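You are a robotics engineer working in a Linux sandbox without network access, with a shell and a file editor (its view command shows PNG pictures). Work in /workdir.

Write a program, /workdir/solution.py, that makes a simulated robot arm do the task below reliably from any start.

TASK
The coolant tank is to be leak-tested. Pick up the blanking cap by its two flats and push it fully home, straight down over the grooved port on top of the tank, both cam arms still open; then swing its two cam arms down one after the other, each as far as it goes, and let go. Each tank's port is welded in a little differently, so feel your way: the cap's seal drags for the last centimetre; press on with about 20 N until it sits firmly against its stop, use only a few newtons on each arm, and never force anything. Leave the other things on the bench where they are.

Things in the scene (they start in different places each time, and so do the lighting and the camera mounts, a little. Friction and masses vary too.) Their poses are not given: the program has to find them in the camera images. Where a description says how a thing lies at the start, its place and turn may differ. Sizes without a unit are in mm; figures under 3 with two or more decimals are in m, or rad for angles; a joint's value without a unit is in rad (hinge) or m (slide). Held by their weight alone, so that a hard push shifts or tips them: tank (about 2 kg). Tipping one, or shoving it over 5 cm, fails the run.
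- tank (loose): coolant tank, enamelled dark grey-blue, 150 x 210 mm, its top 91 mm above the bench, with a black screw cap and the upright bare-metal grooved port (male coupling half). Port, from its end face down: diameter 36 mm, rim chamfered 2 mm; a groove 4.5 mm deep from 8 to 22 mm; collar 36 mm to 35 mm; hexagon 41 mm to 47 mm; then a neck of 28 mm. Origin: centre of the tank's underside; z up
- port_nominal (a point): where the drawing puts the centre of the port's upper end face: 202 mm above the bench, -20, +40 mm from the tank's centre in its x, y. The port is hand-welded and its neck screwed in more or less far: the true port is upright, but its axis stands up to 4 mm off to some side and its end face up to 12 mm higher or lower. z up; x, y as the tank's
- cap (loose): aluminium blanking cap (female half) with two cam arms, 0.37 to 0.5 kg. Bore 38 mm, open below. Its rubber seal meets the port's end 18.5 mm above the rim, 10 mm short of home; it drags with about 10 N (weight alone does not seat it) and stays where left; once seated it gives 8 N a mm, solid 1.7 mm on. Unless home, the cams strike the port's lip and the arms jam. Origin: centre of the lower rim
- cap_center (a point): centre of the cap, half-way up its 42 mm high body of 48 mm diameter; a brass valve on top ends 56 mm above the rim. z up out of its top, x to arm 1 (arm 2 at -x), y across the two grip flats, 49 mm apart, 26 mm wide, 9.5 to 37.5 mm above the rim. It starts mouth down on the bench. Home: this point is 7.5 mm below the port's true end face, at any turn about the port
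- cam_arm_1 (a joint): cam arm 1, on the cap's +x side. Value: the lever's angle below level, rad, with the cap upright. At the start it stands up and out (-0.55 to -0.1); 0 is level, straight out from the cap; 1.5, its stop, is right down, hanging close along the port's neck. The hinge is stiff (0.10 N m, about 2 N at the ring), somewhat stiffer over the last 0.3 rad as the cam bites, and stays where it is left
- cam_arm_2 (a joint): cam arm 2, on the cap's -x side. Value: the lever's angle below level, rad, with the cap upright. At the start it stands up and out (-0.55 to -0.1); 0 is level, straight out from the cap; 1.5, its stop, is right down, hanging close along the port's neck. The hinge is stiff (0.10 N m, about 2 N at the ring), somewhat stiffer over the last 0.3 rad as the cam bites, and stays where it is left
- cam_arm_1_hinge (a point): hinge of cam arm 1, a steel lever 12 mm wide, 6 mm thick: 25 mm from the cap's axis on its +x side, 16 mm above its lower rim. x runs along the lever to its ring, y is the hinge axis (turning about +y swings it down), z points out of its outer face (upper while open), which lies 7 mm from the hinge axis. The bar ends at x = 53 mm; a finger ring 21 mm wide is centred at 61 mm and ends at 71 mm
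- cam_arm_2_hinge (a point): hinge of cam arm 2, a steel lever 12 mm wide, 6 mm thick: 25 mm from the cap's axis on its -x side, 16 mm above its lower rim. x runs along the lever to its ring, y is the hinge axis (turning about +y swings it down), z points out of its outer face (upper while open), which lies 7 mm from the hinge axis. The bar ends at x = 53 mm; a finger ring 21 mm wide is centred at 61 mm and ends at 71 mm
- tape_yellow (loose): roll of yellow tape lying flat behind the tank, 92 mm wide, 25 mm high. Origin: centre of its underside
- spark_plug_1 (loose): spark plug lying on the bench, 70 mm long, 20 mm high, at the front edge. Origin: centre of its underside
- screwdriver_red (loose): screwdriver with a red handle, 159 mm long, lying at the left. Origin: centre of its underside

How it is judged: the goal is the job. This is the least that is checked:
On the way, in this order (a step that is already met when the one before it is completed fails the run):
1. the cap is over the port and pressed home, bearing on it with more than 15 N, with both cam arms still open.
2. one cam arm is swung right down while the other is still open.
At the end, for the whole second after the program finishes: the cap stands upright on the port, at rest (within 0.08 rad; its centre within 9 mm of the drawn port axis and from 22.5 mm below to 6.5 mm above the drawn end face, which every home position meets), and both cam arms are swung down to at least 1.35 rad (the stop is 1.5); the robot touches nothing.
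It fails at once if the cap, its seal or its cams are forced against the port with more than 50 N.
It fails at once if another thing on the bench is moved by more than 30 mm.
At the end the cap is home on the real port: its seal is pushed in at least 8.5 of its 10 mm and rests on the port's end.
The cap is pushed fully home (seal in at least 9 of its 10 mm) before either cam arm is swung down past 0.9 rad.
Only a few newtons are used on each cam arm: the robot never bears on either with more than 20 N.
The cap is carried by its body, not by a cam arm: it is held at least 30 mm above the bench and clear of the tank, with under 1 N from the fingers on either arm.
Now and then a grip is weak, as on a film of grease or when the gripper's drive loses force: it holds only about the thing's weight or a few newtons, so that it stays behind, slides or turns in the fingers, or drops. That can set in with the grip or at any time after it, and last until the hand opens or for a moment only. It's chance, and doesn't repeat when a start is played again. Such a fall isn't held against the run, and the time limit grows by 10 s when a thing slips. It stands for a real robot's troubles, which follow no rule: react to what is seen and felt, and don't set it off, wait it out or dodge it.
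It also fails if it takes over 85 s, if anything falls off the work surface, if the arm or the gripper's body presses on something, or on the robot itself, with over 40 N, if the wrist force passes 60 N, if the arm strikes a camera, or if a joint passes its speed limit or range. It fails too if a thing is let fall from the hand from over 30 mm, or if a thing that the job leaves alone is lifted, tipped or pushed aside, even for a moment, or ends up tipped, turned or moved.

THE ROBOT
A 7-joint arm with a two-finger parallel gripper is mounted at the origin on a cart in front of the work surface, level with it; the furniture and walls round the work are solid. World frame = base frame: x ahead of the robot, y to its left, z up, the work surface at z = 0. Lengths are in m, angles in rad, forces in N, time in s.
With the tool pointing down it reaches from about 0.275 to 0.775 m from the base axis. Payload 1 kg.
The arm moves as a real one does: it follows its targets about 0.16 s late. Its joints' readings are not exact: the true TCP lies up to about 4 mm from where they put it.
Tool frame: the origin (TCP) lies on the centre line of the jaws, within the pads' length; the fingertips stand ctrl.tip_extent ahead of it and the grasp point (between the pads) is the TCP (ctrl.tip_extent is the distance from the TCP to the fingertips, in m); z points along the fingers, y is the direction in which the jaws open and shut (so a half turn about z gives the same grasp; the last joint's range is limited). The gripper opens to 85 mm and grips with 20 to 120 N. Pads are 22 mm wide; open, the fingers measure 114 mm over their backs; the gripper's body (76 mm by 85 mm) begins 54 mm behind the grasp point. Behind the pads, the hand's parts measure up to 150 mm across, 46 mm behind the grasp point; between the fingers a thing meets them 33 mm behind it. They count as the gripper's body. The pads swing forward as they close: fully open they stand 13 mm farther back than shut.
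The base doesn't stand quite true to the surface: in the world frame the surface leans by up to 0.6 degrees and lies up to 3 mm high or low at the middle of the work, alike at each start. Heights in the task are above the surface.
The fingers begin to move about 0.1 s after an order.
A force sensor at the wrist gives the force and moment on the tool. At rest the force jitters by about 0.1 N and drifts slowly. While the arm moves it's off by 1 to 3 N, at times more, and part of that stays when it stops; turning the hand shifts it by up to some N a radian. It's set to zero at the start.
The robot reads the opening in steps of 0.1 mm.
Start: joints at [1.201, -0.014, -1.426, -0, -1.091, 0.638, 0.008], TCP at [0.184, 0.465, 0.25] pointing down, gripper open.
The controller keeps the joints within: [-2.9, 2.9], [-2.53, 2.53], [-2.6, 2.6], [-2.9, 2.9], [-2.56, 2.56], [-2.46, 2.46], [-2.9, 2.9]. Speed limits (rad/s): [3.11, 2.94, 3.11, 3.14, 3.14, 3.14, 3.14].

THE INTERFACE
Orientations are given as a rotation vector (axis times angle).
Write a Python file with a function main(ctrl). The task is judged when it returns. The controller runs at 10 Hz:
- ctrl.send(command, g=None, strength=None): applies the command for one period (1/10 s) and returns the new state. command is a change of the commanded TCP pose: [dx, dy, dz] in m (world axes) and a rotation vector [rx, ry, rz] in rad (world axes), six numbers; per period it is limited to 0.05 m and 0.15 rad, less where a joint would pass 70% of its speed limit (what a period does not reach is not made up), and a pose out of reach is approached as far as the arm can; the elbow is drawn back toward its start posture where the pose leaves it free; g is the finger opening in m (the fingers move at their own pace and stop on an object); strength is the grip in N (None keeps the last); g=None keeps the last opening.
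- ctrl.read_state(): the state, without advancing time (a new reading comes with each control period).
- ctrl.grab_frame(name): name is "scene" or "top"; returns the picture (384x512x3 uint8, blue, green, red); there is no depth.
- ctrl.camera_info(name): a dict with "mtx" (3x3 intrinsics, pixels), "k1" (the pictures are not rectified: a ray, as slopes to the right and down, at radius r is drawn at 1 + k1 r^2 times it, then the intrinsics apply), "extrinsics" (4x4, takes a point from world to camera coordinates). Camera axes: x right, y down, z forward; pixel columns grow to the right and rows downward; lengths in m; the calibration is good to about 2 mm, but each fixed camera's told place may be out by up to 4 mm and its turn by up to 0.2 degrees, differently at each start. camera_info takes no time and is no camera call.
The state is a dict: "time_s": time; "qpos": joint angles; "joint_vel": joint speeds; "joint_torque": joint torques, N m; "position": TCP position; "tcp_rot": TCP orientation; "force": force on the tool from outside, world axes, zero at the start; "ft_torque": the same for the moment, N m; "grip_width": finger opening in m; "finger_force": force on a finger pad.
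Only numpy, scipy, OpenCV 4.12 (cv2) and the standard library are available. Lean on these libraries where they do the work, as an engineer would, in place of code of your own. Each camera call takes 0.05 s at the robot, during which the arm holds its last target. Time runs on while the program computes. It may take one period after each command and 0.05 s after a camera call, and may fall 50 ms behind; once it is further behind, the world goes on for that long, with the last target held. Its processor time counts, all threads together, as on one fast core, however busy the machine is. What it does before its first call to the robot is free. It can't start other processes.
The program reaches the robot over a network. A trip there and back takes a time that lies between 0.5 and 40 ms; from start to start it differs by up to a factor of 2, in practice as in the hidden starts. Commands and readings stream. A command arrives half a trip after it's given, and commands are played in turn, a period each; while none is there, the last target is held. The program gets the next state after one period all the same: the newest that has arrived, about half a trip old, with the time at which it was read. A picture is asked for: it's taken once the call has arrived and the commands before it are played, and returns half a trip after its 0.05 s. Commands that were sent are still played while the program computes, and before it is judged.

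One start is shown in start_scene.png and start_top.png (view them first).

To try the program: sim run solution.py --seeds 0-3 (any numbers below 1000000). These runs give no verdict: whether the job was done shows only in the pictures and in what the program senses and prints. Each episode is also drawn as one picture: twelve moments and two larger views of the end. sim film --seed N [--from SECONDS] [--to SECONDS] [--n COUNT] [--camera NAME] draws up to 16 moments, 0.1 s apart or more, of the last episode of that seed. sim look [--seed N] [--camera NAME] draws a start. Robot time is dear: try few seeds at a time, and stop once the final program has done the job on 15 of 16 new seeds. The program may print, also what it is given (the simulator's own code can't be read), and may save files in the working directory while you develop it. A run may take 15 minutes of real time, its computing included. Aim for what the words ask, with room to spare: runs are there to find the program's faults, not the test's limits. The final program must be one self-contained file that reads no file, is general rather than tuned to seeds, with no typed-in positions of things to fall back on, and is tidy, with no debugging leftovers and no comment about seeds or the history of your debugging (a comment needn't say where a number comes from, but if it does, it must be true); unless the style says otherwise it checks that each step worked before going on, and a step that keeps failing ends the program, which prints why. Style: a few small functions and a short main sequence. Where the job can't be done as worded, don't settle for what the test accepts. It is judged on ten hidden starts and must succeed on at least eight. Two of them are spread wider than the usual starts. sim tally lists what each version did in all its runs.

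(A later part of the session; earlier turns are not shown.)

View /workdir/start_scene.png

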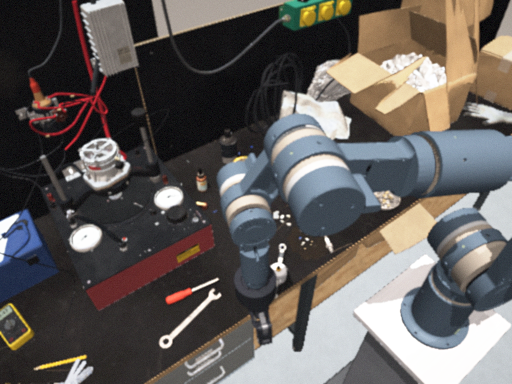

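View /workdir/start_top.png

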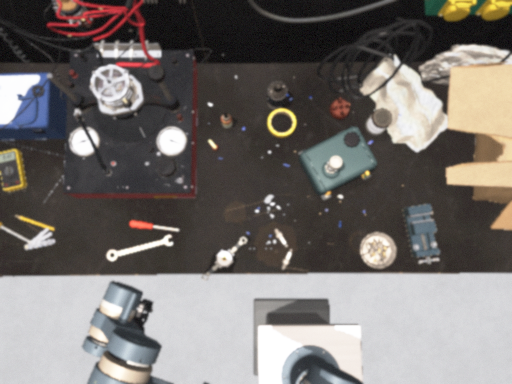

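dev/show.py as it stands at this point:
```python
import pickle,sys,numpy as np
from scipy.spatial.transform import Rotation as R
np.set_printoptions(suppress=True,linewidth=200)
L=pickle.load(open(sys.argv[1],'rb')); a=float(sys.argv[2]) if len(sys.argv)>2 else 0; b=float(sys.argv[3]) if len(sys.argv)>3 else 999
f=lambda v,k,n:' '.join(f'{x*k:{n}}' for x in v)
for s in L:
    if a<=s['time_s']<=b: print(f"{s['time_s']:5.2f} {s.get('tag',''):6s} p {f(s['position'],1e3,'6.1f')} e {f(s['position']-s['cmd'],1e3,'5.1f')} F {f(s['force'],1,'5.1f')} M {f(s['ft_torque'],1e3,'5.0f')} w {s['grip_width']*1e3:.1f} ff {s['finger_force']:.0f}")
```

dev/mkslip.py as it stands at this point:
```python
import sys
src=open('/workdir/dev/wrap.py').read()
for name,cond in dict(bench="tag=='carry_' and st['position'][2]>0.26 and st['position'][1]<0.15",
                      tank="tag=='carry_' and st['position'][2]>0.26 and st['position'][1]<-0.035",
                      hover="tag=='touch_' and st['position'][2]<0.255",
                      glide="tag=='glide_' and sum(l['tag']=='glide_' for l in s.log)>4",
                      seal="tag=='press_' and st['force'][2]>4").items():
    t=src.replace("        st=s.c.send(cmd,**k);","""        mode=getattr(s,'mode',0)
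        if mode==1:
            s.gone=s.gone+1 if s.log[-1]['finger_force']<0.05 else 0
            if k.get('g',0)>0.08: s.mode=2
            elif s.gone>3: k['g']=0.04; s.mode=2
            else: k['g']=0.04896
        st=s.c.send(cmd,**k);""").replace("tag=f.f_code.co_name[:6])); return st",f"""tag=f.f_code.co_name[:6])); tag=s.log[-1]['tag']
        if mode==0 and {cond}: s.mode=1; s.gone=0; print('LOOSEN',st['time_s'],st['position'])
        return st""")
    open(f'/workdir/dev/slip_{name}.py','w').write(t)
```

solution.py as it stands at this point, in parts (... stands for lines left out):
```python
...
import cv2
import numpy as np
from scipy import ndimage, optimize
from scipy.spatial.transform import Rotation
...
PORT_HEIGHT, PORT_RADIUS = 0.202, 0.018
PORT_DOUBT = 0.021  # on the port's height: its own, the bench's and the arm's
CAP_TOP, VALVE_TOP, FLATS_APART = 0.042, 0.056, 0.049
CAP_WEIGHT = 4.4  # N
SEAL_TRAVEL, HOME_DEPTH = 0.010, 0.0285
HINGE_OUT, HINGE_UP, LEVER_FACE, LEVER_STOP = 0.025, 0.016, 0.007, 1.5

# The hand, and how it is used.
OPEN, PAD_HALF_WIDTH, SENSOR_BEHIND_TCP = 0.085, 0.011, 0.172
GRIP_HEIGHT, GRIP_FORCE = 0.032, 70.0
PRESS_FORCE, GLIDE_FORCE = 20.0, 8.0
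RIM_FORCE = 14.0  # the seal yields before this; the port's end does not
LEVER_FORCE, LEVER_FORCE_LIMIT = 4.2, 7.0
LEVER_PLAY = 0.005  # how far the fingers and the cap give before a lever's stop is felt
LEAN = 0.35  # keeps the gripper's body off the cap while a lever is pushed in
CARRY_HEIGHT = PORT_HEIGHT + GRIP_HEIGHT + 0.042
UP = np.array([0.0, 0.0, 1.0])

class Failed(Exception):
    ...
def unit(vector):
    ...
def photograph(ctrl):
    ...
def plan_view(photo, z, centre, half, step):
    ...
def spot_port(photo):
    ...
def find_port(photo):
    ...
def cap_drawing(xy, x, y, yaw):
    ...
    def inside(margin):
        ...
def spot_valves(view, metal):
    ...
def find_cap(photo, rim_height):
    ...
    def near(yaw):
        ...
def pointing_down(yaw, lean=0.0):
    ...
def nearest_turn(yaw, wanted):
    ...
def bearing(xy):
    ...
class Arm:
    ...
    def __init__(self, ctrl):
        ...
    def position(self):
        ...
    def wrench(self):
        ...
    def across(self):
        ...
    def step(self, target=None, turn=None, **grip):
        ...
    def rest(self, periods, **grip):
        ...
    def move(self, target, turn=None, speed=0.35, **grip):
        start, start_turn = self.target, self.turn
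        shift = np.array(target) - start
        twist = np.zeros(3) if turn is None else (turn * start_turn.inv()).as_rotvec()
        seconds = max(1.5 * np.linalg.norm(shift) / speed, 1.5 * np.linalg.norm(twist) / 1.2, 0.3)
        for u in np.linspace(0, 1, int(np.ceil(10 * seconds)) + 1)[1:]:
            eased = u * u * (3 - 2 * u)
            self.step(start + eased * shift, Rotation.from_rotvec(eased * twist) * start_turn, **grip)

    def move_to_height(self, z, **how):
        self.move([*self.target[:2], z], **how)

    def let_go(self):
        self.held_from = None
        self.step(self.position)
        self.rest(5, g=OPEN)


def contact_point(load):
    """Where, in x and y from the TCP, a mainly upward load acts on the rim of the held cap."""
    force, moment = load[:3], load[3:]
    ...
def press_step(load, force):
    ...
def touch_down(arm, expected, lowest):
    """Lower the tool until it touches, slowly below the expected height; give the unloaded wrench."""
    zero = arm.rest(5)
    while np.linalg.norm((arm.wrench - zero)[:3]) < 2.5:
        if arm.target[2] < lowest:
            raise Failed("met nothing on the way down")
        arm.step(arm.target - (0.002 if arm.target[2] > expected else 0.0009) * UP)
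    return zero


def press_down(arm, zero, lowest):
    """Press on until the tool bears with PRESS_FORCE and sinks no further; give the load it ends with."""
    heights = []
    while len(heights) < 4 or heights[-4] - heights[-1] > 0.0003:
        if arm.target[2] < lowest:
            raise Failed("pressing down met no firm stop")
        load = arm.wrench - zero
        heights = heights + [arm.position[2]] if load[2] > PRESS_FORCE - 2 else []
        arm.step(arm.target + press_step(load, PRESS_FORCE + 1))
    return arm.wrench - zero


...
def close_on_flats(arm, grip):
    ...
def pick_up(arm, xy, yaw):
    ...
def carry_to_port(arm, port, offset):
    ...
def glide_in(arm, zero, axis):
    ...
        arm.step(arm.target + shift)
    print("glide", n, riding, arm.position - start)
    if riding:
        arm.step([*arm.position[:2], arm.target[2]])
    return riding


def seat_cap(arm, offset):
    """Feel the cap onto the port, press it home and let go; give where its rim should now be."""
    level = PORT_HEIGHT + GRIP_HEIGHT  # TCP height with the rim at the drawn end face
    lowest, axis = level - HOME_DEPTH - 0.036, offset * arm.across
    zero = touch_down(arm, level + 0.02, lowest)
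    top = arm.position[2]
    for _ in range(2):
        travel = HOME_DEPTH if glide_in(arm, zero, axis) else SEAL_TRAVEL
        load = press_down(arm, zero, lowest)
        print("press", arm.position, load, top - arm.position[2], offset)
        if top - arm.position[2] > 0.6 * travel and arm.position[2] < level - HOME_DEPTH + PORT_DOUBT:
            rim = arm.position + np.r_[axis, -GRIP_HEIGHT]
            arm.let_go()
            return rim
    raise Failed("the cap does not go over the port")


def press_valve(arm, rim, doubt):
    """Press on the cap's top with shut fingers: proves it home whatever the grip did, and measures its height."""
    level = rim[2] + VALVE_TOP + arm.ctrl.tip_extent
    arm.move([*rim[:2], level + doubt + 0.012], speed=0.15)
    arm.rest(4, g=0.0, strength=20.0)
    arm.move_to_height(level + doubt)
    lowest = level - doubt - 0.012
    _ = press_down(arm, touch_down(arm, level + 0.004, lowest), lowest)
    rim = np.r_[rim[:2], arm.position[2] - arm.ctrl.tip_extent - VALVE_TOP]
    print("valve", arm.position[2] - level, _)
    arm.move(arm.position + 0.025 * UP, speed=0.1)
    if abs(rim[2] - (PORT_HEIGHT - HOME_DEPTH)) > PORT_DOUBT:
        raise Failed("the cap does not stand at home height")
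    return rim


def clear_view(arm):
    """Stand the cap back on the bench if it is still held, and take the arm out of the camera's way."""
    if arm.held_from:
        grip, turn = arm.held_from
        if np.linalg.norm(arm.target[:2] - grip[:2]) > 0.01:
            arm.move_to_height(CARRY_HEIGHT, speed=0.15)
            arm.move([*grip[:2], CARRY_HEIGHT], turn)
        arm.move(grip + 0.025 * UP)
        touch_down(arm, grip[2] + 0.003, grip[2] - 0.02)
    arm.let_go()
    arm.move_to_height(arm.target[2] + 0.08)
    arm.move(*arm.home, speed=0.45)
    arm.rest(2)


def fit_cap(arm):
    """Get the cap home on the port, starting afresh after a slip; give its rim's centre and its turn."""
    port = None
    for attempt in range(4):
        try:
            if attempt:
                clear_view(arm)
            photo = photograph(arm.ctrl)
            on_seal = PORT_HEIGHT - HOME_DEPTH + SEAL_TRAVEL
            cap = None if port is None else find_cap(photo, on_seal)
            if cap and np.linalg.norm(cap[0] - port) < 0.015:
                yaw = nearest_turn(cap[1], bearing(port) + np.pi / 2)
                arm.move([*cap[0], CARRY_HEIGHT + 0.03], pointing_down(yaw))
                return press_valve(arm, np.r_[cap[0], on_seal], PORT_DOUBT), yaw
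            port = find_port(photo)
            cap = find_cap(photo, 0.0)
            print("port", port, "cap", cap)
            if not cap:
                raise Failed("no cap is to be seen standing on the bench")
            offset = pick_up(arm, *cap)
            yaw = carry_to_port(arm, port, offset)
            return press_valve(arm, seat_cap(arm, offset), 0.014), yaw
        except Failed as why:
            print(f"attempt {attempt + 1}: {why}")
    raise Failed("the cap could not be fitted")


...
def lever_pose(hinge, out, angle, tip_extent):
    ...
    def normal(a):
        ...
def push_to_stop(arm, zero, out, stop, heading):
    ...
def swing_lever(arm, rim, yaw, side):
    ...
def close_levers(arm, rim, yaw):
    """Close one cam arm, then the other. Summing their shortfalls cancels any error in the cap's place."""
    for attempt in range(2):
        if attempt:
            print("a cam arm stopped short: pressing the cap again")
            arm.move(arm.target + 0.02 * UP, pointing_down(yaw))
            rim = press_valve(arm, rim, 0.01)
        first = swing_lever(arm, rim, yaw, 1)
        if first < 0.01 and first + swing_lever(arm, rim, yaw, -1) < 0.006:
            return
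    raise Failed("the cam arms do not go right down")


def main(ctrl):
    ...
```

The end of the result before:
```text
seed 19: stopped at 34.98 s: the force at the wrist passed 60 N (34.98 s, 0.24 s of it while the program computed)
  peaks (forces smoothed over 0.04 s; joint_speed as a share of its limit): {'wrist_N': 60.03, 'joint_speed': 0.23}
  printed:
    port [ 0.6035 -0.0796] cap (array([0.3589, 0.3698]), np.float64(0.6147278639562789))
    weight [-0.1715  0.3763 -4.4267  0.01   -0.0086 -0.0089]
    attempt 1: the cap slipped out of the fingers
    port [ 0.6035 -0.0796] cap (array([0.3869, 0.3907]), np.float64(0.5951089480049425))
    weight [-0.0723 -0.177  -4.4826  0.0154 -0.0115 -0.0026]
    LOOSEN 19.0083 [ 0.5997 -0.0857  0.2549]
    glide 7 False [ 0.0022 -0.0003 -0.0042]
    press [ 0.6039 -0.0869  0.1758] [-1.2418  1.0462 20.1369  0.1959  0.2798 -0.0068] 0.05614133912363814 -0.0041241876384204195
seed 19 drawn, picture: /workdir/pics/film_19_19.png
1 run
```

```bash
cd /workdir; ls -t dev/logs | head -3; sim film --seed 19 --from 6.5 --to 9.5 --n 16 --camera scene;  sim film --seed 19 --from 19 --to 35 --n 16 --camera scene
```

```text
27593_4a.pkl
27502_cc.img
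27502_cc.pkl
picture: /workdir/pics/part_1_19.png
picture: /workdir/pics/part_2_19.png
```

```bash
cd /workdir; S(){ python3 dev/show.py dev/logs/$1.pkl $2 $3 | cut -c1-108 | sed 's/  */ /g'; echo; }; S 27593_4a 5.5 8.5; S 27593_4a 19 36
```

View /workdir/pics/part_1_19.png

View /workdir/pics/part_2_19.png

```text
 5.58 move_t p 358.1 369.0 96.2 e -0.8 -0.7 -24.5 F -0.2 1.0 -6.8 M 22 -23 5 w 47.8 ff 68
 5.68 move_t p 357.6 368.6 109.3 e -1.2 -1.2 -40.9 F 0.3 0.3 -6.4 M 3 -4 -8 w 47.8 ff 66
 5.78 move_t p 358.4 369.4 133.6 e -0.4 -0.4 -50.4 F -1.4 0.2 -4.7 M 9 -11 3 w 47.8 ff 51
 5.88 move_t p 359.6 370.6 165.1 e 0.7 0.8 -52.7 F -0.8 2.7 0.5 M 4 -6 -11 w 41.4 ff 0
 5.98 let_go p 361.5 372.6 196.9 e 1.9 2.0 31.8 F -1.2 0.9 3.8 M -48 40 -5 w 40.1 ff 0
 6.08 let_go p 363.8 375.0 198.4 e 4.2 4.4 33.4 F 0.1 0.7 1.0 M 25 -32 -13 w 40.1 ff 0
 6.18 let_go p 359.9 371.0 179.4 e 0.4 0.4 14.4 F 0.4 0.7 -3.9 M -16 7 -8 w 52.0 ff 0
 6.28 let_go p 357.5 368.4 169.0 e -2.1 -2.2 3.9 F -0.3 -0.2 -2.2 M -16 15 -5 w 66.5 ff 0
 6.38 let_go p 358.5 369.4 167.9 e -1.1 -1.2 2.8 F 0.6 -0.3 -0.1 M 8 -4 -7 w 80.1 ff 0
 6.48 let_go p 358.8 369.8 167.9 e -0.8 -0.8 2.9 F 0.3 0.4 -0.1 M 3 -3 -0 w 85.0 ff 0
 6.58 move_t p 359.0 369.9 167.9 e -0.6 -0.7 -9.6 F -0.2 0.2 -0.2 M -23 11 -5 w 85.0 ff 0
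 6.68 move_t p 359.6 370.6 171.9 e -0.0 -0.0 -33.1 F 1.4 0.6 -1.9 M 17 -30 -7 w 85.0 ff 0
 6.78 move_t p 358.8 369.7 187.8 e -0.8 -0.9 -44.8 F 1.5 0.4 -0.7 M -14 7 0 w 85.0 ff 0
 6.88 move_t p 360.4 371.5 213.7 e 0.8 0.9 -31.4 F -0.6 1.6 -0.2 M 4 -3 1 w 85.0 ff 0
 6.98 clear_ p 361.8 372.9 235.3 e 9.8 -1.7 -9.9 F 2.4 0.3 1.4 M 7 -22 1 w 85.0 ff 0
 7.08 clear_ p 358.3 374.0 244.7 e 26.1 -11.3 -1.1 F 1.3 0.1 1.0 M -41 -80 6 w 85.0 ff 0
 7.18 clear_ p 345.1 380.9 248.5 e 41.0 -19.4 2.0 F 0.4 0.8 0.2 M -27 -72 2 w 85.0 ff 0
 7.28 clear_ p 322.3 392.6 250.4 e 50.4 -24.9 3.0 F 1.3 -1.1 -2.8 M -28 -52 4 w 85.0 ff 0
 7.38 clear_ p 293.4 407.6 251.2 e 53.6 -27.2 3.0 F 0.6 1.1 1.4 M -15 -13 -7 w 85.0 ff 0
 7.48 clear_ p 262.3 424.4 252.1 e 50.6 -25.4 3.2 F 0.8 -0.5 -0.1 M 8 8 2 w 85.0 ff 0
 7.58 clear_ p 232.5 440.4 253.0 e 40.7 -20.0 3.5 F -0.1 1.6 -1.3 M 32 29 7 w 85.0 ff 0
 7.68 clear_ p 207.8 452.6 252.9 e 23.5 -11.9 3.3 F -2.1 0.5 -2.4 M 41 56 -4 w 85.0 ff 0
 7.78 clear_ p 192.1 459.5 253.0 e 7.8 -5.0 3.3 F -2.5 -0.1 -1.7 M 28 72 6 w 85.0 ff 0
 7.88 clear_ p 186.5 462.5 253.9 e 2.2 -2.0 4.2 F -0.3 0.3 -0.1 M 15 30 -2 w 85.0 ff 0
 8.31 pick_u p 185.0 463.8 252.9 e -4.0 1.0 6.2 F -0.0 0.3 -0.5 M -3 -14 -9 w 85.0 ff 0
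 8.41 pick_u p 186.1 463.9 252.7 e -15.9 5.9 14.2 F -0.7 0.5 0.1 M 22 52 5 w 85.0 ff 0

19.01 touch_ p 599.7 -85.7 254.9 e 0.1 0.3 4.5 F -0.1 -0.1 -5.0 M -18 -13 -7 w 47.7 ff 73
19.11 touch_ p 599.6 -85.9 254.0 e 0.1 0.1 4.5 F 0.1 -0.3 -4.8 M -21 -7 -1 w 47.7 ff 73
19.21 touch_ p 599.6 -85.9 253.1 e 0.1 0.1 4.5 F 0.3 -0.3 -5.0 M -15 -9 -0 w 49.0 ff 8
19.31 touch_ p 599.6 -85.9 252.2 e 0.1 0.1 4.5 F -0.1 0.4 -4.8 M -14 -16 6 w 49.0 ff 8
19.41 touch_ p 599.6 -85.9 251.4 e 0.1 0.1 4.6 F -0.0 0.3 -4.4 M -10 -11 -7 w 49.0 ff 8
19.51 touch_ p 599.6 -85.9 250.5 e 0.1 0.1 4.6 F -0.1 -0.0 -5.0 M -13 -8 -1 w 49.0 ff 8
19.61 touch_ p 599.6 -85.9 249.6 e 0.1 0.1 4.6 F 0.0 0.1 -4.4 M -13 -13 0 w 49.0 ff 8
19.71 touch_ p 599.6 -85.9 248.8 e 0.1 0.1 4.7 F 0.6 -0.2 -4.9 M -16 1 -4 w 49.0 ff 8
19.81 touch_ p 599.6 -85.9 247.9 e 0.1 0.1 4.7 F -0.4 -0.5 -4.8 M -12 -11 5 w 49.0 ff 8
19.91 touch_ p 599.6 -85.9 247.1 e 0.1 0.1 4.8 F 0.0 -0.4 -4.4 M -7 -18 -2 w 49.0 ff 8
20.01 touch_ p 599.6 -85.9 246.2 e 0.1 0.1 4.8 F 0.0 -0.7 -4.4 M -5 -6 1 w 49.0 ff 8
20.11 touch_ p 599.6 -85.9 245.4 e 0.1 0.1 4.9 F -0.3 -0.0 -5.5 M -17 -4 -4 w 49.0 ff 8
20.21 touch_ p 599.6 -85.9 244.6 e 0.1 0.1 5.0 F 0.5 -0.0 -5.0 M -16 -3 -8 w 49.0 ff 8
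20.31 touch_ p 599.6 -85.9 243.7 e 0.1 0.1 5.0 F -0.2 -0.1 -4.7 M -13 -7 -2 w 49.0 ff 8
20.41 touch_ p 599.6 -85.9 242.9 e 0.1 0.1 5.1 F 0.1 0.2 -4.6 M -17 -13 1 w 49.0 ff 8
20.51 touch_ p 599.7 -85.9 242.1 e 0.1 0.0 5.2 F 0.6 0.2 -5.4 M -20 -7 -3 w 49.0 ff 8
20.61 touch_ p 599.7 -85.9 241.2 e 0.1 0.0 5.2 F -0.4 0.3 -5.3 M -18 1 1 w 49.0 ff 8
20.71 touch_ p 599.7 -85.9 240.4 e 0.1 0.0 5.3 F -0.3 -0.1 -5.2 M -15 -7 -5 w 49.0 ff 8
20.81 touch_ p 599.7 -85.9 239.6 e 0.1 0.0 5.4 F 0.3 -0.3 -5.1 M -14 -0 -7 w 49.0 ff 8
20.91 touch_ p 599.7 -85.9 238.8 e 0.1 0.0 5.5 F 0.2 -0.0 -4.5 M -16 -5 1 w 49.0 ff 8
21.01 touch_ p 599.7 -85.9 238.0 e 0.1 0.0 5.6 F -0.2 -0.3 -4.9 M -6 -6 -1 w 49.0 ff 8
21.11 touch_ p 599.7 -85.9 237.2 e 0.1 0.0 5.7 F 0.3 -0.6 -4.6 M -10 -4 -0 w 49.0 ff 8
21.21 touch_ p 599.7 -85.9 236.4 e 0.2 0.0 5.8 F -0.1 0.2 -4.9 M -10 1 -6 w 49.0 ff 8
21.31 touch_ p 599.7 -85.9 235.4 e 0.2 0.0 5.7 F 0.1 -0.3 -5.1 M -15 -1 2 w 49.0 ff 8
21.41 touch_ p 599.7 -85.9 234.0 e 0.1 0.0 5.2 F -0.1 -0.6 -4.9 M -13 -1 -8 w 49.0 ff 8
21.51 touch_ p 599.6 -85.9 232.8 e 0.1 0.1 4.9 F -0.1 -0.5 -4.9 M -11 -7 -6 w 49.0 ff 8
21.61 touch_ p 599.7 -85.9 231.9 e 0.1 0.0 4.9 F -0.6 -0.6 -1.4 M -2 35 2 w 49.0 ff 8
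21.71 glide_ p 600.0 -85.9 231.7 e 0.4 0.0 5.5 F -1.2 -0.0 2.5 M 78 107 -8 w 49.0 ff 8
21.81 glide_ p 600.6 -86.0 231.3 e 1.1 -0.1 5.7 F 0.3 0.1 1.7 M 92 -233 1 w 49.0 ff 8
21.91 glide_ p 601.3 -86.1 230.4 e 1.8 -0.2 5.4 F 4.3 -0.1 1.1 M 77 -879 -6 w 49.0 ff 8
22.01 glide_ p 601.6 -86.2 229.9 e 1.7 -0.2 5.6 F 5.4 -1.2 3.9 M -84 -1153 -7 w 49.0 ff 9
22.11 glide_ p 601.7 -86.2 229.6 e 1.4 -0.1 5.9 F 4.8 -1.3 7.2 M -130 -1155 -13 w 49.0 ff 9
22.21 glide_ p 601.8 -86.2 229.1 e 1.4 -0.1 5.7 F 5.6 -0.5 7.1 M -16 -1224 -22 w 49.0 ff 9
22.31 glide_ p 601.9 -86.2 227.7 e 1.1 -0.1 4.7 F 5.4 -0.3 -4.0 M -145 -1093 -7 w 49.0 ff 8
22.41 press_ p 601.4 -86.1 226.0 e -0.1 -0.0 3.8 F 5.3 -1.6 -3.7 M -171 -1076 -8 w 49.0 ff 8
22.51 press_ p 601.5 -86.1 224.9 e -0.8 0.2 3.5 F 4.5 -1.1 -4.1 M -175 -959 -16 w 49.0 ff 8
22.61 press_ p 601.6 -86.2 223.6 e -1.5 0.3 3.0 F 4.3 -1.2 -4.0 M -165 -846 -2 w 49.0 ff 8
22.71 press_ p 601.7 -86.2 222.2 e -2.0 0.5 2.4 F 3.4 -1.0 -4.5 M -137 -673 -7 w 49.0 ff 8
22.81 press_ p 601.8 -86.2 220.9 e -2.4 0.6 1.8 F 2.3 0.3 -4.7 M -103 -447 -3 w 49.0 ff 8
22.91 press_ p 602.0 -86.4 220.0 e -2.6 0.4 1.8 F -0.3 0.1 -5.2 M -14 17 3 w 49.0 ff 7
23.01 press_ p 602.9 -86.6 220.1 e -1.6 0.2 2.7 F 0.2 0.3 -4.9 M -20 -23 -5 w 49.0 ff 7
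23.11 press_ p 603.6 -86.7 220.4 e -0.9 0.1 3.8 F 0.1 -0.3 -4.8 M -13 -17 -3 w 49.0 ff 7
23.21 press_ p 603.8 -86.5 220.3 e -0.7 0.3 4.5 F 0.2 -0.1 -4.9 M -7 -1 -9 w 49.0 ff 7
23.31 press_ p 603.9 -86.5 220.2 e -0.6 0.3 5.2 F -0.6 -0.1 -4.8 M -12 85 2 w 49.0 ff 7
23.41 press_ p 604.1 -86.5 220.1 e -0.5 0.3 5.8 F -2.5 0.1 -4.5 M -4 495 1 w 49.0 ff 7
23.51 press_ p 604.6 -86.6 219.9 e 0.2 0.2 6.5 F -4.3 -0.3 -4.4 M -34 913 15 w 49.0 ff 5
23.61 press_ p 604.6 -86.6 219.3 e 0.7 0.2 6.7 F -5.7 -0.8 -4.2 M -126 1086 8 w 49.0 ff 5
23.71 press_ p 604.5 -86.6 217.6 e 1.3 0.4 5.8 F -3.4 -0.7 -4.2 M -138 731 3 w 49.0 ff 5
23.81 press_ p 604.3 -86.5 215.4 e 1.5 0.5 4.3 F -1.9 -1.5 -2.4 M -135 300 -9 w 49.0 ff 5
23.91 press_ p 604.1 -86.7 214.1 e 1.3 0.4 3.9 F -1.7 0.3 6.9 M 149 392 -22 w 49.0 ff 4
24.01 press_ p 604.1 -86.7 213.4 e 1.3 0.4 3.6 F -2.1 1.1 6.7 M 202 374 -18 w 49.0 ff 4
24.11 press_ p 604.1 -86.7 212.7 e 1.3 0.4 3.4 F -1.6 -0.1 5.5 M 37 295 -20 w 49.0 ff 3
24.21 press_ p 604.1 -86.7 212.3 e 1.3 0.4 3.4 F -1.7 0.3 5.6 M 34 336 -19 w 49.0 ff 3
24.31 press_ p 604.1 -86.7 211.9 e 1.3 0.4 3.6 F -1.7 0.2 5.7 M 38 337 -23 w 49.0 ff 3
24.41 press_ p 604.1 -86.7 211.5 e 1.3 0.4 3.7 F -1.7 0.0 5.7 M 28 339 -25 w 49.0 ff 3
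24.51 press_ p 604.1 -86.7 211.1 e 1.3 0.4 3.7 F -1.7 0.1 5.7 M 35 345 -26 w 49.0 ff 3
24.61 press_ p 604.1 -86.7 210.7 e 1.3 0.4 3.8 F -1.7 0.1 5.6 M 37 353 -19 w 49.0 ff 3
24.71 press_ p 604.1 -86.7 210.3 e 1.3 0.4 3.9 F -1.4 -0.0 5.4 M 32 354 -21 w 49.0 ff 3
24.81 press_ p 604.1 -86.7 209.9 e 1.3 0.4 4.0 F -1.6 0.0 5.8 M 22 360 -21 w 49.0 ff 3
24.91 press_ p 604.1 -86.7 209.5 e 1.3 0.4 4.1 F -1.6 0.1 6.0 M 37 360 -24 w 49.0 ff 3
25.01 press_ p 604.1 -86.7 209.1 e 1.3 0.4 4.2 F -2.0 0.4 6.3 M 44 352 -17 w 49.0 ff 3
25.11 press_ p 604.1 -86.7 208.7 e 1.3 0.4 4.3 F -2.0 0.4 6.1 M 42 358 -20 w 49.0 ff 3
25.21 press_ p 604.1 -86.7 208.3 e 1.3 0.4 4.4 F -1.6 0.3 5.8 M 39 365 -27 w 49.0 ff 3
25.31 press_ p 604.1 -86.7 207.9 e 1.3 0.4 4.5 F -1.8 0.5 5.7 M 35 373 -22 w 49.0 ff 3
25.41 press_ p 604.1 -86.7 207.5 e 1.3 0.4 4.6 F -2.2 0.6 5.6 M 34 375 -24 w 49.0 ff 3
25.51 press_ p 604.1 -86.7 207.1 e 1.3 0.4 4.7 F -2.6 0.4 5.5 M 33 373 -19 w 49.0 ff 3
25.61 press_ p 604.1 -86.7 206.7 e 1.3 0.4 4.8 F -2.2 0.2 5.6 M 32 379 -16 w 49.0 ff 3
25.71 press_ p 604.1 -86.7 206.3 e 1.3 0.4 4.9 F -2.3 0.1 5.4 M 42 387 -21 w 49.0 ff 3
25.81 press_ p 604.1 -86.7 205.9 e 1.3 0.4 5.0 F -2.2 -0.2 5.7 M 40 383 -24 w 49.0 ff 3
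25.91 press_ p 604.1 -86.7 205.5 e 1.3 0.4 5.1 F -2.4 0.1 5.4 M 45 389 -23 w 49.0 ff 3
26.01 press_ p 604.1 -86.7 205.1 e 1.3 0.4 5.2 F -2.2 0.2 5.4 M 39 391 -25 w 49.0 ff 3
26.11 press_ p 604.1 -86.7 204.7 e 1.3 0.4 5.3 F -2.2 0.1 5.2 M 43 398 -26 w 49.0 ff 3
26.21 press_ p 604.1 -86.7 204.3 e 1.3 0.4 5.4 F -2.0 -0.1 5.0 M 40 408 -25 w 49.0 ff 3
26.31 press_ p 604.1 -86.7 203.9 e 1.3 0.4 5.5 F -2.2 0.1 5.2 M 43 401 -22 w 49.0 ff 3
26.41 press_ p 604.1 -86.7 203.5 e 1.3 0.4 5.6 F -2.3 -0.2 4.7 M 38 415 -23 w 49.0 ff 3
26.51 press_ p 604.1 -86.7 203.1 e 1.3 0.4 5.7 F -2.2 -0.3 5.1 M 50 412 -29 w 49.0 ff 3
26.61 press_ p 604.1 -86.7 202.7 e 1.3 0.4 5.9 F -2.5 -0.0 5.0 M 40 421 -25 w 49.0 ff 3
26.71 press_ p 604.1 -86.7 202.2 e 1.3 0.4 6.0 F -2.1 -0.0 5.1 M 48 422 -30 w 49.0 ff 3
26.81 press_ p 604.1 -86.7 201.8 e 1.3 0.4 6.1 F -2.1 0.2 5.0 M 45 422 -27 w 49.0 ff 3
26.91 press_ p 604.1 -86.7 201.4 e 1.3 0.4 6.2 F -2.2 0.3 4.6 M 37 405 -22 w 49.0 ff 3
27.01 press_ p 604.0 -86.7 200.7 e 1.3 0.4 6.0 F -1.2 -0.1 4.0 M 12 248 -23 w 49.0 ff 2
27.11 press_ p 604.0 -86.7 199.9 e 1.2 0.3 5.8 F -0.3 0.1 3.2 M 85 40 -19 w 49.0 ff 2
27.21 press_ p 604.0 -86.9 199.2 e 1.2 0.2 5.8 F 0.6 -0.1 3.2 M 53 -120 -6 w 49.0 ff 2
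27.31 press_ p 603.9 -86.9 198.4 e 1.1 0.1 5.5 F 1.3 -0.3 3.5 M -22 -251 -3 w 49.0 ff 2
27.41 press_ p 603.9 -86.9 197.3 e 1.1 0.1 5.1 F 2.5 -0.3 3.4 M -62 -405 -8 w 49.0 ff 2
27.51 press_ p 603.9 -86.9 196.5 e 1.1 0.1 4.8 F 3.1 -0.5 3.1 M -87 -545 -8 w 49.0 ff 2
27.61 press_ p 603.8 -86.9 195.8 e 1.0 0.1 4.7 F 4.0 -0.9 3.4 M -106 -679 -6 w 49.0 ff 2
27.71 press_ p 603.8 -86.9 195.2 e 0.8 0.2 4.8 F 4.7 -0.4 4.2 M -119 -777 -1 w 49.0 ff 2
27.81 press_ p 603.8 -86.9 194.6 e 0.6 0.2 4.8 F 4.6 -0.6 4.7 M -120 -839 -12 w 49.0 ff 2
27.91 press_ p 603.8 -86.9 194.0 e 0.3 0.2 4.6 F 4.9 -0.8 5.3 M -127 -855 -6 w 49.0 ff 3
28.01 press_ p 603.8 -86.9 193.2 e 0.1 0.2 4.4 F 4.7 -0.8 5.1 M -116 -845 -7 w 49.0 ff 2
28.11 press_ p 603.8 -86.9 192.5 e -0.1 0.3 4.3 F 4.2 -1.0 4.4 M -123 -804 -10 w 49.0 ff 2
28.21 press_ p 603.8 -86.9 191.9 e -0.3 0.3 4.2 F 3.6 -1.0 3.8 M -107 -754 -1 w 49.0 ff 2
28.31 press_ p 603.8 -86.9 191.2 e -0.4 0.3 4.1 F 3.4 -1.0 3.6 M -108 -677 5 w 49.0 ff 2
28.41 press_ p 603.8 -86.9 190.6 e -0.4 0.3 4.1 F 2.9 -1.2 3.5 M -85 -605 -2 w 49.0 ff 2
28.51 press_ p 603.8 -86.9 190.0 e -0.4 0.3 4.1 F 2.7 -0.8 3.3 M -90 -508 -10 w 49.0 ff 2
28.61 press_ p 603.8 -86.9 189.5 e -0.4 0.3 4.2 F 2.5 -0.7 3.4 M -70 -436 -9 w 49.0 ff 2
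28.71 press_ p 603.8 -86.9 188.9 e -0.4 0.3 4.2 F 1.9 -1.0 3.9 M -51 -340 -4 w 49.0 ff 2
28.81 press_ p 603.8 -86.9 188.4 e -0.4 0.3 4.3 F 1.3 -1.1 4.2 M -47 -250 -8 w 49.0 ff 2
28.91 press_ p 603.9 -86.9 188.0 e -0.3 0.3 4.4 F 0.4 -0.2 5.9 M -39 -146 -5 w 49.0 ff 3
29.01 press_ p 603.9 -86.9 187.6 e -0.3 0.3 4.5 F 0.7 -0.7 5.8 M -21 -128 -10 w 49.0 ff 3
29.11 press_ p 603.9 -86.9 187.0 e -0.3 0.3 4.4 F 0.9 -0.5 5.8 M -15 -141 -5 w 49.0 ff 3
29.21 press_ p 603.9 -86.9 186.5 e -0.3 0.3 4.4 F 0.6 -0.2 6.1 M -4 -142 -1 w 49.0 ff 3
29.31 press_ p 603.9 -86.9 186.0 e -0.3 0.3 4.4 F 1.0 0.2 5.9 M 5 -138 -8 w 49.0 ff 3
29.41 press_ p 603.9 -86.9 185.5 e -0.4 0.3 4.4 F 0.7 -0.1 5.9 M 10 -143 -11 w 49.0 ff 3
29.51 press_ p 603.9 -86.9 185.1 e -0.4 0.3 4.4 F 1.1 0.3 5.5 M 22 -138 -6 w 49.0 ff 3
29.61 press_ p 603.9 -86.9 184.6 e -0.4 0.3 4.4 F 0.7 0.4 5.9 M 40 -135 -6 w 49.0 ff 3
29.71 press_ p 603.9 -86.9 184.1 e -0.4 0.3 4.4 F 0.7 0.2 6.0 M 50 -142 -1 w 49.0 ff 3
29.81 press_ p 603.9 -86.9 183.6 e -0.4 0.3 4.4 F 1.1 0.3 6.2 M 65 -144 -8 w 49.0 ff 3
29.91 press_ p 603.9 -86.9 183.1 e -0.4 0.3 4.4 F 0.9 0.3 5.6 M 71 -141 1 w 49.0 ff 3
30.01 press_ p 603.9 -86.9 182.6 e -0.4 0.3 4.4 F 0.7 0.0 6.0 M 73 -136 -9 w 49.0 ff 3
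30.11 press_ p 603.9 -86.9 182.1 e -0.4 0.3 4.4 F 0.7 -0.2 6.2 M 87 -142 -3 w 49.0 ff 3
30.21 press_ p 603.9 -86.9 181.7 e -0.4 0.3 4.4 F 1.0 0.1 6.0 M 100 -159 -6 w 49.0 ff 3
30.31 press_ p 603.9 -86.9 181.2 e -0.4 0.3 4.4 F 1.0 0.7 5.6 M 102 -145 2 w 49.0 ff 3
30.41 press_ p 603.8 -86.9 180.7 e -0.4 0.3 4.4 F 0.5 0.4 5.6 M 112 -143 -8 w 49.0 ff 3
30.51 press_ p 603.9 -86.9 180.2 e -0.4 0.3 4.4 F 0.7 0.3 6.0 M 119 -143 -7 w 49.0 ff 3
30.61 press_ p 603.8 -86.9 179.7 e -0.4 0.3 4.4 F 0.6 0.4 6.0 M 129 -148 -1 w 49.0 ff 3
30.71 press_ p 603.8 -86.9 179.2 e -0.4 0.4 4.4 F 0.8 0.5 5.8 M 138 -144 -7 w 49.0 ff 3
30.81 press_ p 603.9 -86.9 178.8 e -0.4 0.3 4.5 F 0.4 -0.3 7.1 M 51 -106 -7 w 49.0 ff 4
30.91 press_ p 603.9 -86.9 178.4 e -0.4 0.3 4.5 F 0.3 -0.8 6.7 M -5 -89 -10 w 49.0 ff 4
31.01 press_ p 603.9 -86.9 177.9 e -0.4 0.3 4.4 F 0.2 -0.9 6.3 M -20 -102 -2 w 49.0 ff 3
31.11 press_ p 603.8 -86.9 177.4 e -0.4 0.3 4.4 F 0.4 -0.2 6.1 M -19 -105 3 w 49.0 ff 3
31.21 press_ p 603.8 -86.9 177.0 e -0.4 0.3 4.5 F 0.3 0.0 6.8 M 6 -106 -7 w 49.0 ff 3
31.31 press_ p 603.9 -86.9 176.6 e -0.4 0.3 4.5 F 0.2 0.1 7.8 M 41 -57 -5 w 49.0 ff 3
31.41 press_ p 603.9 -86.9 176.4 e -0.4 0.3 4.7 F -0.2 0.2 9.1 M 68 17 -11 w 49.0 ff 2
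31.51 press_ p 603.9 -86.9 176.3 e -0.3 0.3 4.8 F -0.4 0.4 10.4 M 100 77 -9 w 49.0 ff 2
31.61 press_ p 603.9 -86.9 176.1 e -0.3 0.3 5.0 F -0.9 0.7 11.5 M 121 121 -8 w 49.0 ff 2
31.71 press_ p 603.9 -86.9 176.0 e -0.3 0.3 5.1 F -1.2 0.7 12.7 M 135 183 -12 w 49.0 ff 2
31.81 press_ p 603.9 -86.9 175.9 e -0.3 0.3 5.1 F -1.5 0.8 13.6 M 146 211 -6 w 49.0 ff 2
31.91 press_ p 603.9 -86.9 175.9 e -0.3 0.3 5.2 F -1.6 0.9 14.0 M 167 222 -10 w 49.0 ff 2
32.01 press_ p 603.9 -86.9 175.8 e -0.3 0.3 5.2 F -1.6 1.1 14.8 M 169 264 -6 w 49.0 ff 2
32.11 press_ p 603.9 -86.9 175.8 e -0.3 0.3 5.2 F -1.7 1.0 14.7 M 179 274 -5 w 49.0 ff 1
32.21 let_go p 603.9 -86.9 175.8 e 0.0 0.0 -0.0 F -1.6 1.1 14.9 M 178 261 -12 w 49.0 ff 1
32.31 let_go p 603.9 -86.9 175.8 e 0.0 0.0 -0.0 F -1.6 1.1 15.0 M 182 263 -11 w 49.0 ff 1
32.41 let_go p 603.8 -86.9 175.5 e -0.1 0.0 -0.3 F -0.3 -0.2 -1.3 M -4 20 -8 w 60.8 ff 0
32.51 let_go p 603.5 -86.9 175.5 e -0.4 0.1 -0.2 F -0.5 -0.3 -0.2 M -8 5 5 w 74.9 ff 0
32.61 let_go p 603.1 -86.8 175.6 e -0.8 0.1 -0.2 F -0.5 -0.6 -0.2 M -14 -6 2 w 84.8 ff 0
32.71 let_go p 602.8 -86.8 175.8 e -1.1 0.1 0.1 F -0.5 -0.5 -0.8 M -10 -1 -0 w 85.0 ff 0
32.81 press_ p 603.3 -86.8 176.9 e -0.7 -0.1 -2.7 F -0.4 -0.1 -0.3 M -10 -0 1 w 85.0 ff 0
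32.91 press_ p 603.1 -86.8 178.8 e -0.9 -0.7 -10.6 F -0.3 0.1 -0.3 M -11 -3 -1 w 85.0 ff 0
33.01 press_ p 602.7 -86.8 184.2 e -1.4 -1.4 -18.8 F 0.7 -0.0 -2.4 M -10 1 -13 w 85.0 ff 0
33.11 press_ p 603.2 -86.7 195.7 e -1.1 -2.3 -21.9 F 1.1 1.5 -0.3 M -14 4 -5 w 85.0 ff 0
33.21 press_ p 604.2 -85.8 211.1 e -0.1 -2.2 -20.0 F -0.2 -0.3 -0.9 M -17 0 10 w 85.0 ff 0
33.31 press_ p 605.0 -84.6 226.2 e 0.6 -1.5 -14.7 F -0.2 -1.2 -1.0 M -14 2 -6 w 85.0 ff 0
33.41 press_ p 605.4 -83.6 238.2 e 0.9 -0.7 -6.6 F 0.8 0.2 -0.7 M -5 -3 4 w 85.0 ff 0
33.51 press_ p 605.4 -83.0 245.3 e 1.0 -0.1 0.5 F 0.8 -0.1 0.2 M -5 -0 -8 w 85.0 ff 0
33.61 press_ p 605.0 -82.7 247.4 e 0.5 0.1 2.6 F 0.4 -0.2 0.0 M -6 -2 -3 w 74.0 ff 0
33.71 press_ p 604.4 -82.6 247.4 e -0.1 0.3 2.7 F 0.1 -0.6 -0.5 M -11 3 3 w 59.8 ff 0
33.81 press_ p 604.2 -82.5 247.4 e -0.3 0.3 2.7 F 0.0 -0.2 -0.4 M -13 -1 -10 w 44.8 ff 0
33.91 move_t p 604.2 -82.5 247.4 e -0.3 0.3 5.8 F 0.1 -0.5 -0.5 M -4 -2 -4 w 29.1 ff 0
34.01 move_t p 604.2 -82.5 247.4 e -0.3 0.3 11.5 F 0.1 -0.5 -0.5 M -7 -1 -10 w 13.1 ff 0
34.11 move_t p 605.2 -82.6 247.0 e 0.7 0.2 14.2 F -2.6 0.1 24.1 M 2 455 -7 w 0.4 ff 13
34.21 touch_ p 605.5 -82.7 246.8 e 1.0 0.2 14.0 F -4.8 0.6 36.0 M 50 1006 -24 w 0.3 ff 18
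34.31 touch_ p 605.5 -82.7 246.8 e 1.1 0.2 14.0 F -6.2 0.6 39.2 M 60 1212 -20 w 0.3 ff 20
34.41 touch_ p 605.6 -82.7 246.7 e 1.1 0.2 14.0 F -6.5 0.6 40.3 M 67 1304 -12 w 0.3 ff 20
34.51 touch_ p 605.6 -82.7 246.7 e 1.1 0.2 14.0 F -6.6 0.7 40.7 M 81 1343 -19 w 0.3 ff 21
34.61 touch_ p 605.6 -82.7 246.7 e 1.1 0.2 13.9 F -6.7 0.7 40.8 M 75 1373 -19 w 0.3 ff 21
34.71 touch_ p 605.6 -82.7 246.7 e 1.1 0.2 15.9 F -7.0 0.8 42.2 M 77 1406 -20 w 0.3 ff 21
34.81 touch_ p 605.8 -82.7 246.6 e 1.3 0.1 17.8 F -8.6 0.8 49.9 M 108 1731 -26 w 0.3 ff 25
34.91 press_ p 605.9 -82.7 246.4 e 1.4 0.1 18.2 F -10.1 1.2 57.4 M 131 2068 -35 w 0.3 ff 29
```

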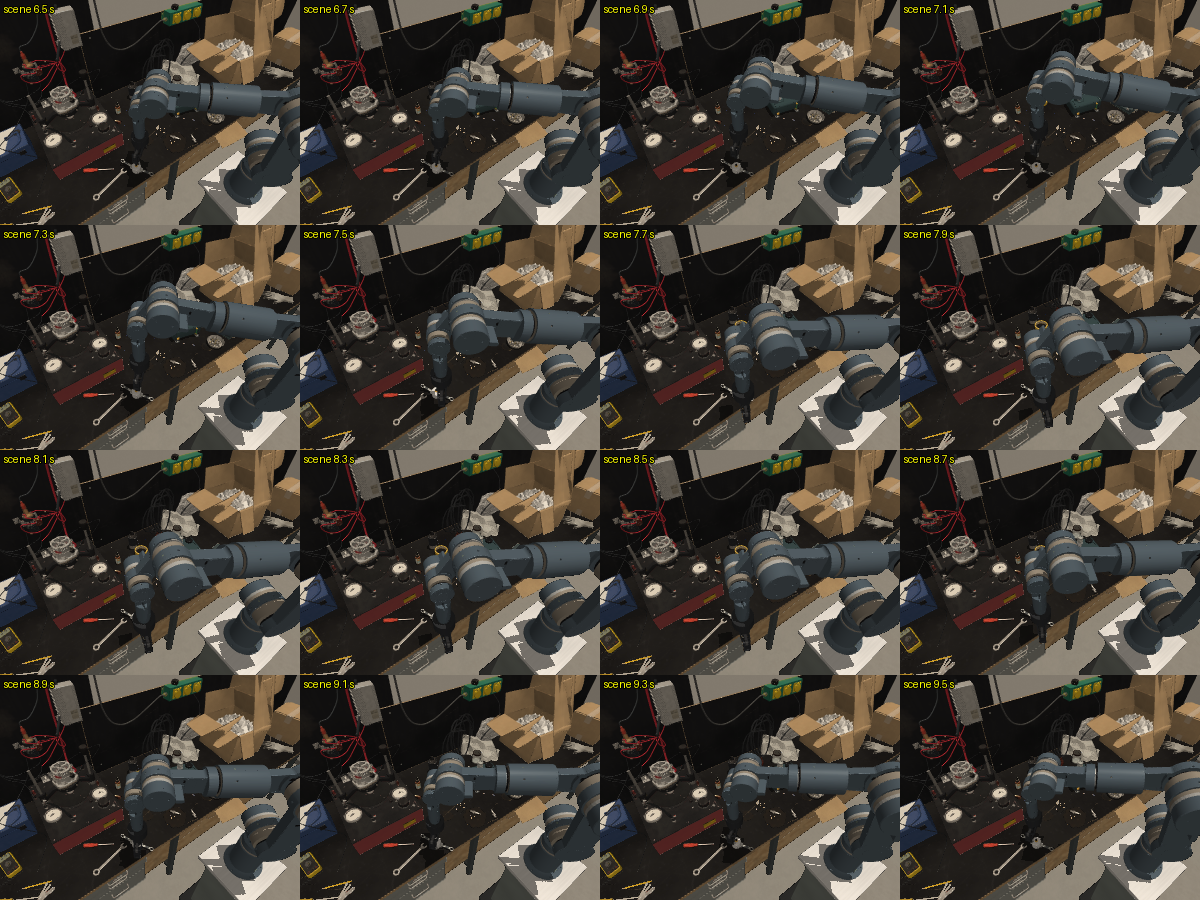

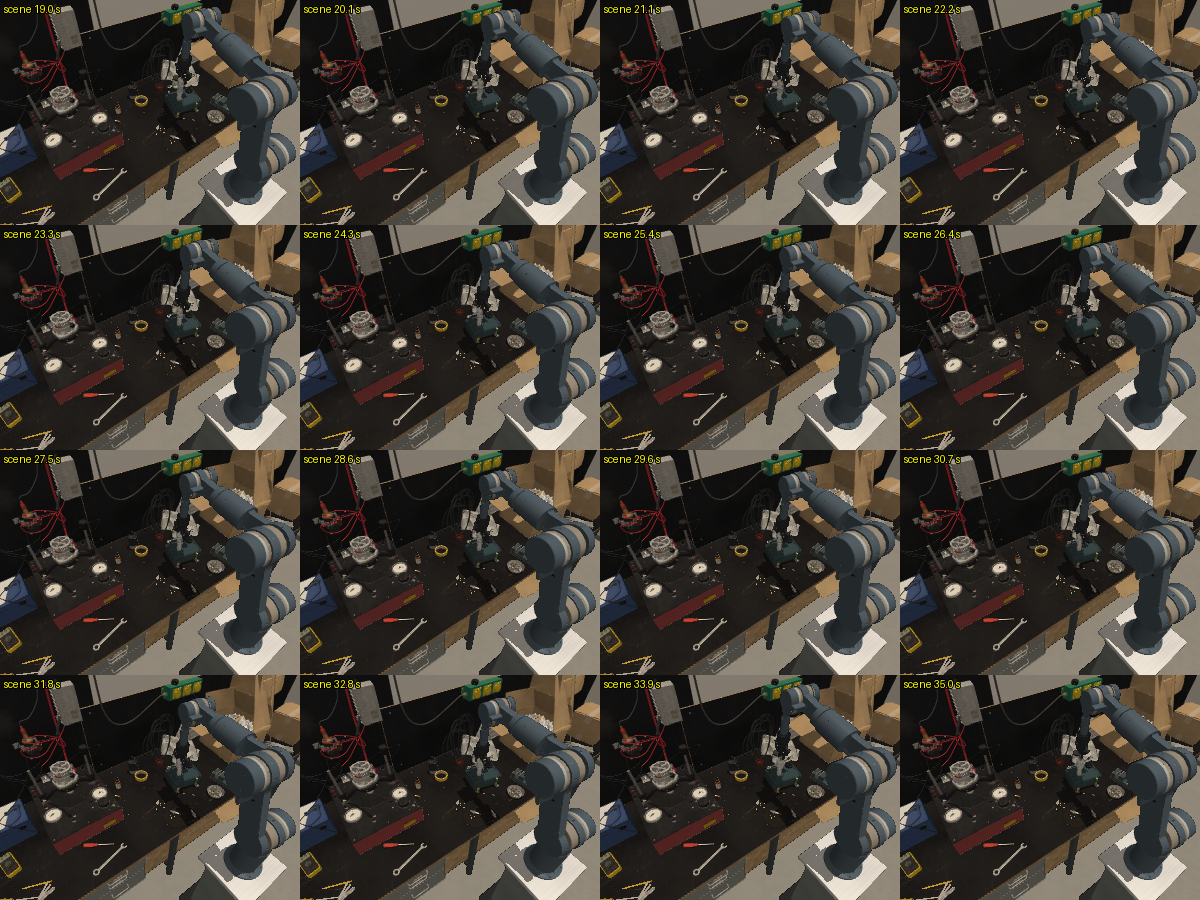

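```bash
cd /workdir; python3 - <<'E'
s=open('solution.py').read()
def rep(a,b):
    global s
    assert s.count(a)==1,(a,s.count(a)); s=s.replace(a,b)
rep('''        for u in np.linspace(0, 1, int(np.ceil(10 * seconds)) + 1)[1:]:
            eased = u * u * (3 - 2 * u)
            self.step(start + eased * shift, Rotation.from_rotvec(eased * twist) * start_turn, **grip)
''','''        limit = max(BUMP_FORCE, np.linalg.norm(self.wrench[:3]) + 10)
        for u in np.linspace(0, 1, int(np.ceil(10 * seconds)) + 1)[1:]:
            eased = u * u * (3 - 2 * u)
            self.step(start + eased * shift, Rotation.from_rotvec(eased * twist) * start_turn, **grip)
            if np.linalg.norm(self.wrench[:3]) > limit:
                self.ease_off()
                raise Failed("the hand bumped into something")
''')
rep('''    def let_go(self):
        self.held_from = None
        self.step(self.position)
''','''    def ease_off(self):
        """Take the target back to where the tool is, so that it stops pushing."""
        self.step(self.target + np.clip(self.position - self.target, -0.025, 0.025))

    def let_go(self):
        self.held_from = None
''')
rep("RIM_FORCE = 14.0","BUMP_FORCE = 20.0\nRIM_FORCE = 14.0")
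rep('''        arm.step(arm.target - (0.002 if arm.target[2] > expected else 0.0009) * UP)
''','''        arm.step(arm.target - (0.0018 if arm.target[2] > expected else 0.0009) * UP)
    if arm.target[2] < arm.position[2] - 0.004:
        arm.ease_off()
''')
rep('''sinks no further; give the load it ends with."""
    heights = []''','''sinks no further; give the least load on the way."""
    heights, least = [], np.inf''')
rep('''        heights = heights + [arm''','''        least = min(least, load[2])
        heights = heights + [arm''')
rep('''PRESS_FORCE + 1))
    return arm.wrench - zero''','''PRESS_FORCE + 1))
    return least''')
i=s.index('def seat_cap'); j=s.index('def clear_view')
s=s[:i]+'''def seat_cap(arm, offset):
    """Feel the cap onto the port, press it home and let go; give its axis and the highest its rim should be."""
    level = PORT_HEIGHT + GRIP_HEIGHT  # TCP height with the rim at the drawn end face
    lowest, axis = level - HOME_DEPTH - PORT_DOUBT - GRIP_SLIDE, offset * arm.across
    zero = touch_down(arm, level + PORT_DOUBT, lowest)
    top, rode = arm.position[2], []
    for _ in range(2):  # a weak grip can slide and only seem to sink: then the cap is felt for once more
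        rode.append(glide_in(arm, zero, axis))
        hung_free = press_down(arm, zero, lowest) < 2.5
        sunk = top - arm.position[2]
        print("press", arm.position, arm.wrench - zero, sunk, hung_free, offset)
        if hung_free if sunk > 1.5 * SEAL_TRAVEL else not any(rode):
            break
    if sunk < 0.6 * SEAL_TRAVEL or arm.position[2] > level - HOME_DEPTH + PORT_DOUBT:
        raise Failed("the cap does not go over the port")
    xy = arm.position[:2] + axis
    arm.ease_off()
    arm.let_go()
    return np.r_[xy, top - GRIP_HEIGHT - min(sunk, HOME_DEPTH if rode[0] else SEAL_TRAVEL)]


def press_valve(arm, rim):
    """Press on the cap's top with shut fingers, its rim being no higher than given; give where the rim is.

    This proves the cap home whatever the grip did.
    """
    above_rim = VALVE_TOP + arm.ctrl.tip_extent
    level, lowest = rim[2] + above_rim, PORT_HEIGHT - HOME_DEPTH - PORT_DOUBT + above_rim - 0.005
    arm.move([*rim[:2], level + SEAL_TRAVEL + 0.012], speed=0.15)
    arm.rest(2, g=0.0, strength=20.0)
    press_down(arm, touch_down(arm, level + 0.005, lowest), lowest)
    rim = np.r_[rim[:2], arm.position[2] - above_rim]
    print("valve", arm.position[2] - level, arm.wrench)
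    arm.move(arm.position + 0.025 * UP, speed=0.1)
    if abs(rim[2] - (PORT_HEIGHT - HOME_DEPTH)) > PORT_DOUBT:
        raise Failed("the cap does not stand at home height")
    return rim


'''+s[j:]
rep("GRIP_HEIGHT, GRIP_FORCE = 0.032, 70.0","GRIP_HEIGHT, GRIP_FORCE = 0.032, 70.0\nGRIP_SLIDE = 0.032  # how far weak fingers can slide down the cap before the palm meets it")
rep("np.r_[cap[0], on_seal], PORT_DOUBT)","np.r_[cap[0], on_seal + PORT_DOUBT])")
rep("seat_cap(arm, offset), 0.014)","seat_cap(arm, offset))")
rep("press_valve(arm, rim, 0.01)","press_valve(arm, rim)")
rep("CARRY_HEIGHT + 0.03]","CARRY_HEIGHT + 0.04]")
rep("arm.move_to_height(arm.target[2] + 0.08)","arm.move_to_height(max(arm.target[2] + 0.06, 0.2))")
open('solution.py','w').write(s)
E
python3 dev/mkslip.py; for n in bench tank hover; do sed 's/0\.04896/0.0493/' dev/slip_$n.py > dev/drop_$n.py; done
sim run dev/slip_hover.py --seeds 4; sim run dev/drop_bench.py --seeds 37; sim run dev/drop_tank.py --seeds 8; sim run dev/drop_hover.py --seeds 25
```

```text
seed 4: ran (61.74 s, 0.09 s of it while the program computed)
  peaks (forces smoothed over 0.04 s; joint_speed as a share of its limit): {'wrist_N': 24.14, 'joint_speed': 0.41}
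  printed:
    port [0.5708 0.0668] cap (array([0.4129, 0.1861]), np.float64(1.1399739476821127))
    weight [-0.4092 -0.0297 -4.5172  0.0031  0.0043  0.0004]
    LOOSEN 9.575 [0.5707 0.0672 0.2548]
    glide 35 True [ 0.0063 -0.0022 -0.0044]
    press [0.5801 0.0638 0.1692] [-5.5061 -0.0038 20.086   0.0637  0.9132  0.0199] 0.055932387159360275 True -0.00022520789774717613
    valve 0.00048652337246296584 [-4.2589 -0.6466 24.0847 -0.0545  0.9501  0.0216]
    lever [-0.6994  4.4306  0.9233] 0.0014580683797940953
    lever [-0.5115 -5.7355  6.7823] -0.0016890783500334147
    done: the cap is home and both cam arms are down
    log 27749_dd
seed 4 drawn, picture: /workdir/pics/film_20_4.png
1 run
seed 37: ran (63.33 s, 0.27 s of it while the program computed)
  peaks (forces smoothed over 0.04 s; joint_speed as a share of its limit): {'wrist_N': 20.69, 'joint_speed': 0.33}
  printed:
    port [ 0.5444 -0.0741] cap (array([0.5227, 0.1671]), np.float64(2.4636006996354256))
    weight [-0.1392  0.0844 -4.9459  0.0122 -0.0176  0.0048]
    LOOSEN 7.8833 [0.5257 0.1457 0.2785]
    attempt 1: the cap slipped out of the fingers
    port [ 0.5444 -0.074 ] cap (array([0.521 , 0.0458]), np.float64(1.8698942195607917))
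    weight [-0.4112  0.3628 -4.7501  0.0237 -0.0076 -0.0109]
    glide 79 True [-0.0065  0.0105 -0.0005]
    press [ 0.5408 -0.063   0.2448] [-3.6288  0.9836 24.0671  0.2192  0.7655 -0.0272] 0.0010911145333141747 False 0.004639263897383091
    glide 29 True [ 0.0022  0.0068 -0.0044]
    press [ 0.5435 -0.0571  0.2226] [-3.5991  0.288  22.168  -0.0708  0.7556 -0.0405] 0.02323578798199491 True 0.004639263897383091
    valve 0.0004454110443000703 [-0.433  -1.8373 20.6262 -0.4142  0.4649 -0.0258]
    lever [-0.5932 -3.7993 -4.8082] 0.0024543796570689128
    lever [0.0436 4.7205 0.9423] 0.0025488539934903904
    done: the cap is home and both cam arms are down
    log 27817_91
seed 37 drawn, picture: /workdir/pics/film_21_37.png
1 run
seed 8: ran (18.99 s, 0.49 s of it while the program computed)
  peaks (forces smoothed over 0.04 s; joint_speed as a share of its limit): {'wrist_N': 13.01, 'joint_speed': 0.22}
  printed:
    port [ 0.5032 -0.0757] cap (array([0.495 , 0.2419]), np.float64(2.9785230264363167))
    weight [ 0.0822  0.1454 -3.6849  0.0096  0.0084  0.0034]
    LOOSEN 8.675 [ 0.5011 -0.0447  0.2779]
    attempt 1: the cap slipped out of the fingers
    port [ 0.5037 -0.0761] cap None
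    attempt 2: no cap is to be seen standing on the bench
    port [ 0.5037 -0.0761] cap None
    attempt 3: no cap is to be seen standing on the bench
    port [ 0.5037 -0.0761] cap None
    attempt 4: no cap is to be seen standing on the bench
    stopped: the cap could not be fitted
    log 27847_77
seed 8 drawn, picture: /workdir/pics/film_22_8.png
1 run
seed 25: ran (44.91 s, 0.16 s of it while the program computed)
  peaks (forces smoothed over 0.04 s; joint_speed as a share of its limit): {'wrist_N': 21.21, 'joint_speed': 0.34}
  printed:
    port [ 0.6266 -0.1978] cap (array([0.3674, 0.2367]), np.float64(1.6202950089068326))
    weight [-0.1142  0.2077 -4.5289 -0.007  -0.005  -0.0037]
    LOOSEN 10.4833 [ 0.6261 -0.1973  0.2546]
    attempt 1: the cap slipped out of the fingers
    valve -0.03079074298137327 [-5.3119  2.0621 20.8196  0.4364  0.951   0.0103]
    lever [0.5236 5.4848 5.1887] -0.0013483628270421323
    lever [-1.8558 -5.2907  6.4621] 0.0002415062295888443
    done: the cap is home and both cam arms are down
    log 27898_ce
seed 25 drawn, picture: /workdir/pics/film_23_25.png
1 run
```

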